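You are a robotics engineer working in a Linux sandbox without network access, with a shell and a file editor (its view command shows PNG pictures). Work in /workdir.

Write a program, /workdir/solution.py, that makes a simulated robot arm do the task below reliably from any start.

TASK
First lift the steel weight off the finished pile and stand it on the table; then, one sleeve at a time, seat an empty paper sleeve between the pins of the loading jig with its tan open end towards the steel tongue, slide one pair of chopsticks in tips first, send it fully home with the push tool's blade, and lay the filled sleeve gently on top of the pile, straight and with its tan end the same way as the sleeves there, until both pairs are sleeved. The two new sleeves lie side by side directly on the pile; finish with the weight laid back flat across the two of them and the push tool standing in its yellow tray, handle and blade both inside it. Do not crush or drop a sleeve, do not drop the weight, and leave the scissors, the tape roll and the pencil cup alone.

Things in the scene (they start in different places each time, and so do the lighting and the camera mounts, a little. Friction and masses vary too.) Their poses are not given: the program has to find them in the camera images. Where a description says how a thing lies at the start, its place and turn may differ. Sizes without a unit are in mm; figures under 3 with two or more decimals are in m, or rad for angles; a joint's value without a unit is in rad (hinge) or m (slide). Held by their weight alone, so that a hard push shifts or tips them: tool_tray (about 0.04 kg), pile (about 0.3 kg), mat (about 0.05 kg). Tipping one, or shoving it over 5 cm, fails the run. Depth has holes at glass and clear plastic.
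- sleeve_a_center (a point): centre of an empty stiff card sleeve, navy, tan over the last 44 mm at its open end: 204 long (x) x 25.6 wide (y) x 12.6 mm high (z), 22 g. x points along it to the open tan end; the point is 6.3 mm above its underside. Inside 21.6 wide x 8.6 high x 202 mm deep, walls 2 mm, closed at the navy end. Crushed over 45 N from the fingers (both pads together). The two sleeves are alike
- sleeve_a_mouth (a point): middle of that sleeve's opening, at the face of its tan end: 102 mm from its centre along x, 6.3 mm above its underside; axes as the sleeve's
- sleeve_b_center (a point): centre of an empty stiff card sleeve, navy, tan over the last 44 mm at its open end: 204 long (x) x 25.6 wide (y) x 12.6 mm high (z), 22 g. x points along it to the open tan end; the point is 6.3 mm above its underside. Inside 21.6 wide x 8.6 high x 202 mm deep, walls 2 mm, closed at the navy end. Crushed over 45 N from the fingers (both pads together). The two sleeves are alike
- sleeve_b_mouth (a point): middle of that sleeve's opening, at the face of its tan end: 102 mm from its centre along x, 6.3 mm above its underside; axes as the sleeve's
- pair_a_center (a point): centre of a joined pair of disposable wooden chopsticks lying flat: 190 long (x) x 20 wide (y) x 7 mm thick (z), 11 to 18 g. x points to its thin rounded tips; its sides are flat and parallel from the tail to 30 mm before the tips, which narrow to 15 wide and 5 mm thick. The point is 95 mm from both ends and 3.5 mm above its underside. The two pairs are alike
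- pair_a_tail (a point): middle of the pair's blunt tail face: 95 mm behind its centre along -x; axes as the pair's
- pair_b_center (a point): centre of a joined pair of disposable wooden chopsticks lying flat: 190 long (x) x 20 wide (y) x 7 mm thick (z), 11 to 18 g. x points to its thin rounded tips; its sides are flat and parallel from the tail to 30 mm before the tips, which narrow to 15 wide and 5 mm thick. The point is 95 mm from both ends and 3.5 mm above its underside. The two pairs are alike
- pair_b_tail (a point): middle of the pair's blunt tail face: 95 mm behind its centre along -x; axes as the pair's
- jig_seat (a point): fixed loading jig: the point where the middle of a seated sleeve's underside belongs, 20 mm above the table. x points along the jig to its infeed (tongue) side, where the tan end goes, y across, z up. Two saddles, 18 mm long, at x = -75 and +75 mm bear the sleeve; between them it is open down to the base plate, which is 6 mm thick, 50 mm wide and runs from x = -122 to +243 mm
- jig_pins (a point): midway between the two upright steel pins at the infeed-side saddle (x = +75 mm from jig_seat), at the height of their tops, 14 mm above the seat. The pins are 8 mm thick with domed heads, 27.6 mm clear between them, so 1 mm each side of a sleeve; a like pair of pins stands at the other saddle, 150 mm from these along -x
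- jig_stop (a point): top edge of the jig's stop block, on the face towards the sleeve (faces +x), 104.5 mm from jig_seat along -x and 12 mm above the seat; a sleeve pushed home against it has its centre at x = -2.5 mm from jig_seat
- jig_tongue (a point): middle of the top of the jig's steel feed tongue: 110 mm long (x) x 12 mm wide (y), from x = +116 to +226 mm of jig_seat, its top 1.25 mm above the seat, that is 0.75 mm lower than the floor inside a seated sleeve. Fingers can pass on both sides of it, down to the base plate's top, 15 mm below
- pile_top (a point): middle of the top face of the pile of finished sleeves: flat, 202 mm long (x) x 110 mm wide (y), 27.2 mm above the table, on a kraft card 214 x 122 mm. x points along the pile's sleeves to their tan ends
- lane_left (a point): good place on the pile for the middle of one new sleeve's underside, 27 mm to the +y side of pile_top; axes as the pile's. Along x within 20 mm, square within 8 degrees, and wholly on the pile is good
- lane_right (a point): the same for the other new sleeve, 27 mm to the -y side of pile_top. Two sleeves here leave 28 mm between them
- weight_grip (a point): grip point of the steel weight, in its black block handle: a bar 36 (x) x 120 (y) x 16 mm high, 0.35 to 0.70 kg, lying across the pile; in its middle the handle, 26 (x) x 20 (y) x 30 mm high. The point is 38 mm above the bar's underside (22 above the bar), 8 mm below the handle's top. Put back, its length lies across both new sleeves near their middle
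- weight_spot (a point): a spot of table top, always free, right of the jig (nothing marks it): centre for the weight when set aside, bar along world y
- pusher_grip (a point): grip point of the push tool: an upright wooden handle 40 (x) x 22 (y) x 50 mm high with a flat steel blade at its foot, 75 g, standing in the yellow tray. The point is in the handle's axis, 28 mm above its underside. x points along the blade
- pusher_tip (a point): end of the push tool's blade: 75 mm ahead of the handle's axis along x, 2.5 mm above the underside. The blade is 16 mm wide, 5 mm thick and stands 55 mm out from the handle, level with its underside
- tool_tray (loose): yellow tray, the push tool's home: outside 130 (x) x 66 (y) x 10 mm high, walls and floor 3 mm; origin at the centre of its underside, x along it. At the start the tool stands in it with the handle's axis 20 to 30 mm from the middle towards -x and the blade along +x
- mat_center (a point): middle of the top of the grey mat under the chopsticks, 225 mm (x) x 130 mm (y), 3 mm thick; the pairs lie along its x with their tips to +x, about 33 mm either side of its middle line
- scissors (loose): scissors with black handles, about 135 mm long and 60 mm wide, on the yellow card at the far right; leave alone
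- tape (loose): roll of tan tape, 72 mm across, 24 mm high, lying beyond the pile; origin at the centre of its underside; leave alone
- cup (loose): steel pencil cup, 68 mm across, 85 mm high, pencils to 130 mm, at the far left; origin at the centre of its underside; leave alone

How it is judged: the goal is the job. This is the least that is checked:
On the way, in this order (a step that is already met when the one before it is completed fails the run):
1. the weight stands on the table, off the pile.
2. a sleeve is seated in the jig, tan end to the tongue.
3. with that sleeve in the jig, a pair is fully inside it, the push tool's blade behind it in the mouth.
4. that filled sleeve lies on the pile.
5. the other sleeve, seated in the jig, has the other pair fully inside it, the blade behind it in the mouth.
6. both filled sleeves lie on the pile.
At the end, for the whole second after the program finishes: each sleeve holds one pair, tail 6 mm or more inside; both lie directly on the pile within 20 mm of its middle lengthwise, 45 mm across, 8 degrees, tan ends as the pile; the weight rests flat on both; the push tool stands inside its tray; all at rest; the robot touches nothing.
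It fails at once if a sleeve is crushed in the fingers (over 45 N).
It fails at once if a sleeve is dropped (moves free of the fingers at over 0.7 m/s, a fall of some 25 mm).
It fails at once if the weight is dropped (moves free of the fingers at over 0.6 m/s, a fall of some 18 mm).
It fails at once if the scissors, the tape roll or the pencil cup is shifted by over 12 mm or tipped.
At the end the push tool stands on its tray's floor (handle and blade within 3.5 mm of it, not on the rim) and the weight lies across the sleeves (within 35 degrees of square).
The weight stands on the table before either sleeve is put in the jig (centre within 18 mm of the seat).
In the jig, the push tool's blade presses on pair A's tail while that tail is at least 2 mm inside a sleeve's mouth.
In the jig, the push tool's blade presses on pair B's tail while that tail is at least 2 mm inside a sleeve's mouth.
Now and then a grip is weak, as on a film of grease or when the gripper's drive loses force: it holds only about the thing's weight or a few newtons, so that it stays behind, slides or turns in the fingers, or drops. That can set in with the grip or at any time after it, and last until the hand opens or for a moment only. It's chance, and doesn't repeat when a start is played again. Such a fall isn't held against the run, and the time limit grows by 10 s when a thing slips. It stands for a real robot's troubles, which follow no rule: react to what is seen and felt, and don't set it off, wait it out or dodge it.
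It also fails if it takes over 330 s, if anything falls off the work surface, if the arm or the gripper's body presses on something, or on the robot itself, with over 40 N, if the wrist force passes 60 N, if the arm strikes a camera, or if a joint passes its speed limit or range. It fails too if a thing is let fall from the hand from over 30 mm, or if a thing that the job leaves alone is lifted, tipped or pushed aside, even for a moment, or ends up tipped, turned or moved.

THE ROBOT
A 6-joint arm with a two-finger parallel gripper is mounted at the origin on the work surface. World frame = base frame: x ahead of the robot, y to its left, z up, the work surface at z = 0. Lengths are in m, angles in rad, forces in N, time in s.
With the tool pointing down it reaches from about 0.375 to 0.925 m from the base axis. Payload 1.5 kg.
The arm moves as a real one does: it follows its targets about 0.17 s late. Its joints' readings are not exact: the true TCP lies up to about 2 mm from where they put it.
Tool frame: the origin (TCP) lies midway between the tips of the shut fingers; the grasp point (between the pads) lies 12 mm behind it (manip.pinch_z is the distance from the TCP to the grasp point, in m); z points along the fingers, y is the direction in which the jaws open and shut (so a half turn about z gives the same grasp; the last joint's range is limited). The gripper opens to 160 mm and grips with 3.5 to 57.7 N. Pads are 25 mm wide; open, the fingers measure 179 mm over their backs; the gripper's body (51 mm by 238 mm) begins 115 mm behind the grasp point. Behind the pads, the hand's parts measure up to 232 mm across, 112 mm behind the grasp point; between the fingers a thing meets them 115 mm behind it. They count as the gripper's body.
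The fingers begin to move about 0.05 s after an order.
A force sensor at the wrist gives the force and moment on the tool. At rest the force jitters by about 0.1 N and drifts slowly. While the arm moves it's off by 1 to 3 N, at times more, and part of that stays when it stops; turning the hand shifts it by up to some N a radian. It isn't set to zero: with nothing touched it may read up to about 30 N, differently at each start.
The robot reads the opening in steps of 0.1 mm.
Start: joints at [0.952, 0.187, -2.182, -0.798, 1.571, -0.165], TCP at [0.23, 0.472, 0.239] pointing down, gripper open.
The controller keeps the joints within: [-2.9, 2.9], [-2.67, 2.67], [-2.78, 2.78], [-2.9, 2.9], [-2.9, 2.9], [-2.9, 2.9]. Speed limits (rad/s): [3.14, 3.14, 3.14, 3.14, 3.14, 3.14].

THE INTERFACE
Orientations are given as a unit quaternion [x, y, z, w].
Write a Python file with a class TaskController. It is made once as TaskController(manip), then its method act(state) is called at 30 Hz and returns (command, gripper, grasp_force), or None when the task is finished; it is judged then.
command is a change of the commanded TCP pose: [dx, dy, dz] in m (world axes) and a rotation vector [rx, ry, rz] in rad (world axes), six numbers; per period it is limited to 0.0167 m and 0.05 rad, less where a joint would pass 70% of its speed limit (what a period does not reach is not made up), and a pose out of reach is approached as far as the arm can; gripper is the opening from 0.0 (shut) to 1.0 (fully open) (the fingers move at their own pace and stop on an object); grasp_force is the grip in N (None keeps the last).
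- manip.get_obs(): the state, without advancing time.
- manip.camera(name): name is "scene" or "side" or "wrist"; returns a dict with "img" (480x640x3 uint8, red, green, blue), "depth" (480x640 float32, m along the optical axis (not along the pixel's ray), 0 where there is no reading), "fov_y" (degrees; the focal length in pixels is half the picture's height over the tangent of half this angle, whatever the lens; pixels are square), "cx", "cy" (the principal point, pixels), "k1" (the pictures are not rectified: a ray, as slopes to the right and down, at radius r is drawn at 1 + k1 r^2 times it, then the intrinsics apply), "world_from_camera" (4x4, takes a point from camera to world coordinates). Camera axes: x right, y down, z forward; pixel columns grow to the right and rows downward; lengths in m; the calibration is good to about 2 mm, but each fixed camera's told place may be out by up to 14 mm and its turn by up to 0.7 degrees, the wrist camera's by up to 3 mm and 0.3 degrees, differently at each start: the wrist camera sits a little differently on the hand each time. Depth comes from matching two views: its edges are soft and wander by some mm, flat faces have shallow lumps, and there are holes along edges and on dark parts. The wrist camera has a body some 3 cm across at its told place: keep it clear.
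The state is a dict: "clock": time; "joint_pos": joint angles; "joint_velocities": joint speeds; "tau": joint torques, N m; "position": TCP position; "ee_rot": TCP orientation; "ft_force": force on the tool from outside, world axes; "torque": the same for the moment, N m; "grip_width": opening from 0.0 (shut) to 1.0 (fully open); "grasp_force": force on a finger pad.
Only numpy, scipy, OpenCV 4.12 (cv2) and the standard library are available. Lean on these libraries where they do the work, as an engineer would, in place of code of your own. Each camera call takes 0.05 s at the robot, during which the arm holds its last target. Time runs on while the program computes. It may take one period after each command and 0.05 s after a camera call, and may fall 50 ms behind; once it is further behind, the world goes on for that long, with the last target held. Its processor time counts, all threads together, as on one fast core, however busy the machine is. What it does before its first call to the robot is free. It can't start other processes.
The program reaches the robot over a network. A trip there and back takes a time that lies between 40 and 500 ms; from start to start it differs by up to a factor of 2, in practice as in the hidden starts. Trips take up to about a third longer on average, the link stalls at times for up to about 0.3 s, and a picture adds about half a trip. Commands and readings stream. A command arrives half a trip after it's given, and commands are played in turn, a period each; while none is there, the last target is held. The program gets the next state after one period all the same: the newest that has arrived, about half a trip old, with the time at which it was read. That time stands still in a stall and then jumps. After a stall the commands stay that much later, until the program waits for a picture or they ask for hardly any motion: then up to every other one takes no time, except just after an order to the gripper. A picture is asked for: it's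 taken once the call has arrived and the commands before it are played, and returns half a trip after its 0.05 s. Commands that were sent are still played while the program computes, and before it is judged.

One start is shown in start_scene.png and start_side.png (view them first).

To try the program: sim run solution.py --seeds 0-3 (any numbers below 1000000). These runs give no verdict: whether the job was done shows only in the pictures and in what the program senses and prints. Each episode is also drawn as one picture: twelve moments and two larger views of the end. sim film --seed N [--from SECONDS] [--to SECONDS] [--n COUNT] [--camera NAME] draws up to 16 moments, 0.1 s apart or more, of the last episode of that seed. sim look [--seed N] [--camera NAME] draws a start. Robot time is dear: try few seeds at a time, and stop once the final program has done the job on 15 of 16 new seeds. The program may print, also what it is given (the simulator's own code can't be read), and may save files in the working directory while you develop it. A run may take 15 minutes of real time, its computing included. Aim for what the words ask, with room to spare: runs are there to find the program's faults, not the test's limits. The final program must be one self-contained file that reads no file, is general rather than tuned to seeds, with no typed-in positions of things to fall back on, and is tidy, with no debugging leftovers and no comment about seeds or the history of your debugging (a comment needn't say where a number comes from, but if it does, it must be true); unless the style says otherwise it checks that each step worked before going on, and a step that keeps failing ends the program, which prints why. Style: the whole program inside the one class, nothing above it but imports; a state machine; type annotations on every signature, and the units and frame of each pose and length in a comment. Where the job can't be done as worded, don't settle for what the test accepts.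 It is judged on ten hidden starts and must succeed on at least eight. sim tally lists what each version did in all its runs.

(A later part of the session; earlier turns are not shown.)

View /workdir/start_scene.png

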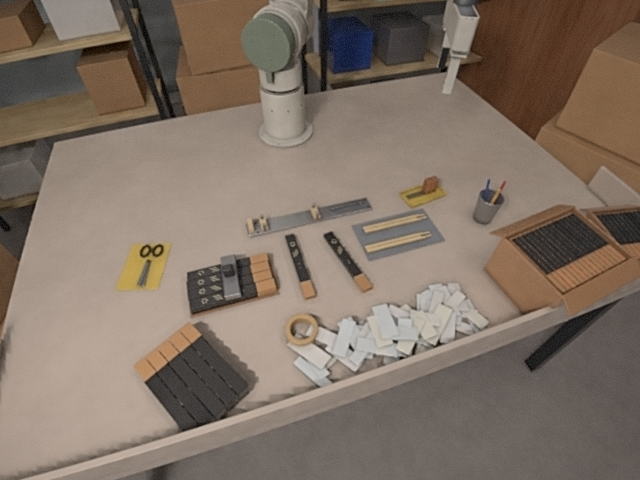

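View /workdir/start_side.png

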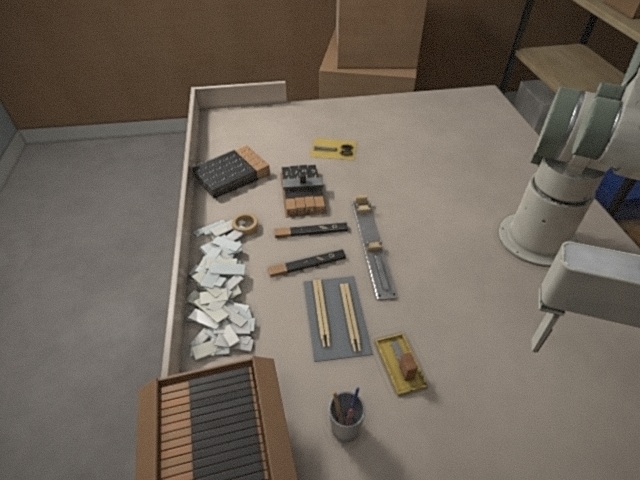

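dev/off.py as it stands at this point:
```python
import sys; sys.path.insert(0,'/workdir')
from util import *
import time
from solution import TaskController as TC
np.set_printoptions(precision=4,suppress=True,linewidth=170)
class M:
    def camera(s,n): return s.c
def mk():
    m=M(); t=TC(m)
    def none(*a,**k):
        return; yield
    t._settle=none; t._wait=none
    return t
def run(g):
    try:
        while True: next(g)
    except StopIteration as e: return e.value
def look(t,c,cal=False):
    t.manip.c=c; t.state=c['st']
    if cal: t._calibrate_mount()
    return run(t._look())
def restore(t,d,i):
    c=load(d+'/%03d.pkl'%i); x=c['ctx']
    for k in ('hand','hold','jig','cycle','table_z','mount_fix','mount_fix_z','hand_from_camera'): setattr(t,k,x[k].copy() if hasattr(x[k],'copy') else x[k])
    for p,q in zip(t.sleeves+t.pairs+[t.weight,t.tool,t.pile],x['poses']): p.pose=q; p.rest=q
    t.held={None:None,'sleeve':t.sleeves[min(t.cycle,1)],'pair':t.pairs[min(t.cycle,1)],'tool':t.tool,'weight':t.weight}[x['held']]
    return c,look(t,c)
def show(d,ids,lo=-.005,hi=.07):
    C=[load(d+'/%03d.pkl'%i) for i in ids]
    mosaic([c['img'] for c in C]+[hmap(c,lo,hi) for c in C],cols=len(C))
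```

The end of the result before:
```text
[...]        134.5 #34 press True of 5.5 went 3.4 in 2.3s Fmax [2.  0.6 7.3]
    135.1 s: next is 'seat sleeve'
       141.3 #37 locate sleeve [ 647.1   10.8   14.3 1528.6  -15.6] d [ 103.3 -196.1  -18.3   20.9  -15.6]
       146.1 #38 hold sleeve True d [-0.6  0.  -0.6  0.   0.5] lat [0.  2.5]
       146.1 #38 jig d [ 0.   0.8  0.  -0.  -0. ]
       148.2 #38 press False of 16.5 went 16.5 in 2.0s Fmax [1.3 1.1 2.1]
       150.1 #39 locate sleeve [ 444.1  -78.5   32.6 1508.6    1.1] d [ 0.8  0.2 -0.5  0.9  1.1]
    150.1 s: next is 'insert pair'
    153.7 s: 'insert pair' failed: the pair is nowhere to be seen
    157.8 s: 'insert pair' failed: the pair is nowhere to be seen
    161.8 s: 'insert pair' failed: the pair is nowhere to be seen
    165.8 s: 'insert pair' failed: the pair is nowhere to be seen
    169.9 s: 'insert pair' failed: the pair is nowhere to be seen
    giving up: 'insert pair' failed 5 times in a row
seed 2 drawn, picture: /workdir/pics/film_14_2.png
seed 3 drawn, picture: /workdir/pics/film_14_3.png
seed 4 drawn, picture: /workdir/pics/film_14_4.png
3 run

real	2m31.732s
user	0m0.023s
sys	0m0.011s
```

```bash
cd /workdir/dev; python3 -c "
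from off import *
L=np.load('data/c_85706/log.npy')
for a in (93.2,127.1,131.2):
  m=(L[:,0]>a-.6)&(L[:,0]<a+.3); print(np.c_[L[m,0],L[m,14]*1000,L[m,15]][::2].T.round(2))
L=np.load('data/c_78324/log.npy')
for a in (56.3,):
  m=(L[:,0]>a-.6)&(L[:,0]<a+.3); print(np.c_[L[m,0],L[m,14]*1000,L[m,15]][::2].T.round(2))
m=(L[:,0]>122)&(L[:,0]<135); print(np.c_[L[m,0],L[m,14]*1000,L[m,15]][::20].T.round(2))
t=mk()
for d,i in (('c_85706',14),('c_85706',30),('c_78324',30),('c_91351',30)):
  c,v=restore(t,d,i);p=t.pairs[t.cycle];q=p.pose;print(q)
  for f in (t._fit_top,t._fit_sides,t._fit_ends)*2:
    q=f(v,p,q);print(f.__name__,q)
    if q is None:break
  if q is not None: print(t._likeness(v,p,q))
"
```

```text
[[92.62 92.69 92.76 92.82 92.89 92.96 93.02 93.09 93.16 93.22 93.29 93.36 93.42 93.49]
 [37.56 37.56 37.56 32.05 25.53 25.53 25.53 25.53 25.53 25.53 25.53 25.53 25.53 31.18]
 [ 0.    0.    0.    0.   10.   10.   10.    5.5   4.6   4.56  4.55  4.55  4.55  0.  ]]
[[126.51 126.58 126.64 126.71 126.78 126.84 126.91 126.98 127.04 127.11 127.18 127.24 127.31 127.38]
 [ 32.05  32.05  32.05  32.05  26.4   19.72  19.72  19.72  19.87  19.87  19.87  19.87  25.53  30.31]
 [  0.     0.     0.     0.     0.    15.    15.    15.     6.77   5.27   5.19   5.18   0.     0.  ]]
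[[130.62 130.68 130.75 130.82 130.88 130.95 131.02 131.08 131.15 131.22 131.28 131.35 131.42 131.48]
 [ 32.05  32.05  32.05  32.05  26.4   19.72  19.72  19.72  19.87  20.02  20.02  20.02  25.53  30.46]
 [  0.     0.     0.     0.     0.    15.    15.    15.     4.1    2.76   2.69   2.69   0.     0.  ]]
[[55.71 55.78 55.84 55.91 55.97 56.04 56.11 56.18 56.24 56.31 56.38 56.44 56.51 56.58]
 [33.94 33.94 33.94 33.94 33.94 25.82 21.9  21.9  21.9  22.05 22.05 22.05 25.24 31.76]
 [ 0.    0.    0.    0.    0.    0.   21.99 21.99 16.48  2.78  2.31  2.28  0.    0.  ]]
[[122.01 122.68 123.34 124.01 124.68 125.34 126.01 126.68 127.46 128.12 128.79 129.45 130.12 130.79 131.45 132.25 132.92 133.58 134.25 134.92]
 [ 32.05  32.05  19.72  19.72  19.72  19.72  19.43  19.43  19.43  19.43  19.29  19.29  19.29  19.29  19.29  19.29  19.29  19.29  19.29  19.58]
 [  0.     0.    14.99  14.99  14.99  14.99  15.    14.98  15.01  15.    15.    15.    15.    14.99  15.    15.    15.    15.    15.     2.55]]
[ 0.4451  0.0429  0.0301 -1.5543 -0.    ]
_fit_top [ 0.4451  0.0429  0.0289 -1.5543 -0.0052]
_fit_sides [ 0.4451  0.0429  0.0289 -1.5519 -0.0052]
_fit_ends [ 0.445   0.0469  0.0288 -1.5519 -0.0052]
_fit_top [ 0.445   0.0469  0.029  -1.5519 -0.007 ]
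_fit_sides [ 0.4451  0.0469  0.029  -1.5518 -0.007 ]
_fit_ends [ 0.445   0.0469  0.029  -1.5518 -0.007 ]
2.028421498835087
[ 0.4451  0.0431  0.0301 -1.5543 -0.    ]
_fit_top [ 0.4451  0.0431  0.0301 -1.5543 -0.0229]
_fit_sides [ 0.445   0.0431  0.0301 -1.5545 -0.0229]
_fit_ends [ 0.4449  0.0483  0.03   -1.5545 -0.0229]
_fit_top [ 0.4449  0.0483  0.0302 -1.5545 -0.0253]
_fit_sides [ 0.4449  0.0483  0.0302 -1.5547 -0.0253]
_fit_ends [ 0.4449  0.0484  0.0302 -1.5547 -0.0253]
0.25623499338204664
[ 0.4541 -0.0171  0.0301 -1.6328  0.    ]
_fit_top [ 0.4541 -0.0171  0.0291 -1.6328 -0.0085]
_fit_sides [ 0.4542 -0.0171  0.0291 -1.6324 -0.0085]
_fit_ends [ 0.4543 -0.0152  0.0291 -1.6324 -0.0085]
_fit_top [ 0.4543 -0.0152  0.0302 -1.6324 -0.0278]
_fit_sides [ 0.4543 -0.0152  0.0302 -1.6322 -0.0278]
_fit_ends [ 0.4544 -0.0146  0.0302 -1.6322 -0.0278]
0.2992641335974137
[ 0.4526  0.0413  0.0301 -1.6339 -0.    ]
_fit_top [ 0.4526  0.0413  0.0302 -1.6339 -0.0301]
_fit_sides [ 0.4527  0.0412  0.0302 -1.6346 -0.0301]
_fit_ends [ 0.4528  0.0425  0.0302 -1.6346 -0.0301]
_fit_top [ 0.4528  0.0425  0.0303 -1.6346 -0.0302]
_fit_sides [ 0.4528  0.0425  0.0303 -1.6348 -0.0302]
_fit_ends [ 0.4528  0.0424  0.0303 -1.6348 -0.0302]
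0.1668118250866731
```

```bash
cd /workdir/dev; python3 -c "
from off import *
np.set_printoptions(precision=2)
for d in ('c_91351','c_85706'):
  L=np.load('data/%s/log.npy'%d)
  m=(L[:,0]>1.2)&(L[:,0]<3.4); print(np.c_[L[m,0],L[m,6:9]*1000,L[m,1:4]*1000][::4])
  m=(L[:,0]>45.5)&(L[:,0]<50.3); print(np.c_[L[m,0],(L[m,6:11]-L[m,1:6])*1000,L[m,11:14]][::6])
"
```

```text
[[  1.23 401.79 362.15 309.73 450.48 325.98 325.97]
 [  1.37 432.15 343.39 322.98 459.6  320.25 329.83]
 [  1.5  453.84 329.71 332.12 460.   320.   330.  ]
 [  1.63 460.98 325.07 335.07 460.   320.   330.  ]
 [  1.77 462.   325.07 336.04 460.   320.   330.  ]
 [  1.9  462.61 325.39 336.82 460.   320.   330.  ]
 [  2.03 463.02 325.39 337.12 460.   320.   330.  ]
 [  2.17 463.33 325.26 337.24 460.   320.   330.  ]
 [  2.29 463.49 325.17 337.32 460.   320.   330.  ]
 [  2.43 463.58 325.12 337.36 460.   320.   330.  ]
 [  2.57 463.61 325.13 337.39 460.   320.   330.  ]
 [  2.7  463.62 325.13 337.4  460.   320.   330.  ]
 [  2.95 463.63 325.13 337.47 463.75 324.64 337.46]
 [  3.08 463.63 325.13 337.47 466.55 313.47 337.18]
 [  3.22 464.75 322.63 337.42 474.39 282.14 336.41]
 [  3.35 468.68 305.63 336.62 483.91 244.08 335.48]]
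[[ 45.51   3.54   1.27  25.07   6.     1.75 -17.46  -0.54  -4.29]
 [ 45.71  -1.49   0.25   1.59   1.    -0.56 -19.03  -0.58  -7.61]
 [ 46.05   0.22   2.21  11.66   0.24  -6.01 -18.57  -0.87  -5.9 ]
 [ 46.25   0.01   0.4    3.68  -0.6   -2.91 -19.06  -1.38  -6.83]
 [ 46.45  -0.24  -0.13  -0.18  -0.5   -0.55 -18.19  -0.66  -6.57]
 [ 46.65   0.35   3.01   0.12  -0.08  -0.01 -18.25  -0.75  -6.38]
 [ 46.85   1.62   7.06   0.59   0.65   0.41 -17.4   -0.44  -6.09]
 [ 47.05   0.92   7.15   0.32  -0.1    0.16 -18.23  -0.97  -6.83]
 [ 47.25   0.69   7.14   0.13  -0.18   0.07 -18.9   -1.4   -6.61]
 [ 47.45   0.6    7.19   0.08  -0.06   0.04 -18.01  -0.44  -6.44]
 [ 47.65   0.57   7.21   0.06  -0.     0.03 -18.49  -1.23  -6.35]
 [ 47.85   0.54   7.22   0.05   0.01   0.03 -17.97  -0.33  -6.4 ]
 [ 48.05   0.54   7.21   0.05   0.01   0.02 -18.52  -0.51  -5.53]
 [ 48.25   0.54   7.21   0.06   0.02   0.02 -18.49  -1.21  -6.35]
 [ 48.45   0.54   7.21   0.06   0.02   0.01 -17.64  -0.91  -6.32]
 [ 48.65   0.54   7.21   0.05   0.01   0.01 -18.71  -0.39  -6.36]
 [ 48.85   0.54   7.21   0.06   0.02   0.01 -17.78  -0.9   -6.01]
 [ 49.05   0.54   7.21   0.05   0.01   0.   -18.03  -0.44  -6.4 ]
 [ 49.25   0.54   7.21   0.05   0.02   0.   -18.72  -0.73  -6.18]
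 [ 49.45   0.34   4.17   0.05   0.02   0.01 -18.4   -0.96  -5.36]
 [ 49.65   0.1    0.33   0.04  -0.47  -0.05 -18.1   -0.97  -6.54]
 [ 49.85   0.12   0.15   0.09   0.24  -0.01 -18.27  -0.66  -6.05]
 [ 50.05   0.1    0.16 -18.7    0.34  -0.   -18.09  -0.78  -6.17]
 [ 50.25  -2.46   0.13 -33.27  -0.38   0.36 -18.94  -1.32  -8.4 ]]
[[  1.21 390.19 369.52 304.49 445.41 329.17 323.82]
 [  1.34 421.22 350.25 318.35 458.75 320.79 329.47]
 [  1.48 447.43 333.81 329.44 460.   320.   330.  ]
 [  1.61 459.66 325.84 334.46 460.   320.   330.  ]
 [  1.74 461.77 324.88 335.68 460.   320.   330.  ]
 [  1.88 462.42 325.28 336.58 460.   320.   330.  ]
 [  2.01 462.85 325.46 337.04 460.   320.   330.  ]
 [  2.14 463.23 325.31 337.2  460.   320.   330.  ]
 [  2.27 463.45 325.19 337.3  460.   320.   330.  ]
 [  2.41 463.56 325.13 337.35 460.   320.   330.  ]
 [  2.54 463.6  325.13 337.38 460.   320.   330.  ]
 [  2.67 463.62 325.13 337.4  460.   320.   330.  ]
 [  2.81 463.63 325.13 337.41 463.63 325.13 337.41]
 [  3.08 463.63 325.13 337.56 464.52 321.56 337.47]
 [  3.22 463.76 324.94 337.57 469.98 299.76 336.93]
 [  3.35 465.66 318.49 337.21 479.14 263.15 336.02]]
[[ 45.52  14.44  13.98   0.5  329.38  -0.06   7.46  -0.83   0.52]
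 [ 45.73   7.6    7.25   0.49 162.78   0.17   7.02  -1.92   0.97]
 [ 45.92   2.     1.78  17.24  28.68   0.3    6.62  -0.95   0.28]
 [ 46.12   3.71   1.22  21.45   4.35   1.13   7.39  -0.09   1.04]
 [ 46.33  -1.1    0.31   0.69   0.92  -0.03   7.04  -0.57  -0.77]
 [ 46.67   0.27   2.12  12.24   0.19  -5.76   7.32  -0.64  -0.16]
 [ 46.87  -0.42   0.12   2.56  -0.78  -2.52   7.23  -0.51  -0.57]
 [ 47.07  -0.15  -0.11  -0.1   -0.41  -0.38   7.62  -0.84   0.03]
 [ 47.27   0.08   4.     0.11  -0.09  -0.03   7.46  -0.55   0.11]
 [ 47.47   1.07   7.64   0.59   0.58   0.23   7.53  -0.41   0.06]
 [ 47.67   0.34   7.66   0.28  -0.15   0.1    7.13  -1.04  -0.08]
 [ 47.87   0.1    7.66   0.12  -0.19   0.05   7.75  -0.54  -0.1 ]
 [ 48.07   0.01   7.71   0.07  -0.07   0.05   7.15  -0.78  -0.25]
 [ 48.27  -0.02   7.73   0.06  -0.     0.05   7.37  -0.57   0.4 ]
 [ 48.47  -0.05   7.73   0.05   0.     0.05   7.46  -0.05   0.12]
 [ 48.67  -0.04   7.73   0.05   0.01   0.04   7.16  -0.83   0.  ]
 [ 48.87  -0.04   7.73   0.05   0.01   0.05   7.56  -0.57  -0.23]
 [ 49.07  -0.04   7.73   0.05   0.02   0.04   7.32  -0.77  -0.18]
 [ 49.27  -0.04   7.74   0.05   0.03   0.05   7.72  -0.49   0.75]
 [ 49.47  -0.04   7.73   0.05   0.01   0.05   7.45  -0.22   0.45]
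 [ 49.67  -0.05   7.74   0.05   0.01   0.06   7.    -0.75   0.01]
 [ 49.87  -0.05   7.74   0.05   0.01   0.06   7.09  -1.01  -0.2 ]
 [ 50.07   0.     4.32   0.05   0.01   0.07   6.98  -0.53   0.11]
 [ 50.27   0.06   0.39   0.03  -0.5    0.03   7.25  -0.75   0.27]]
```

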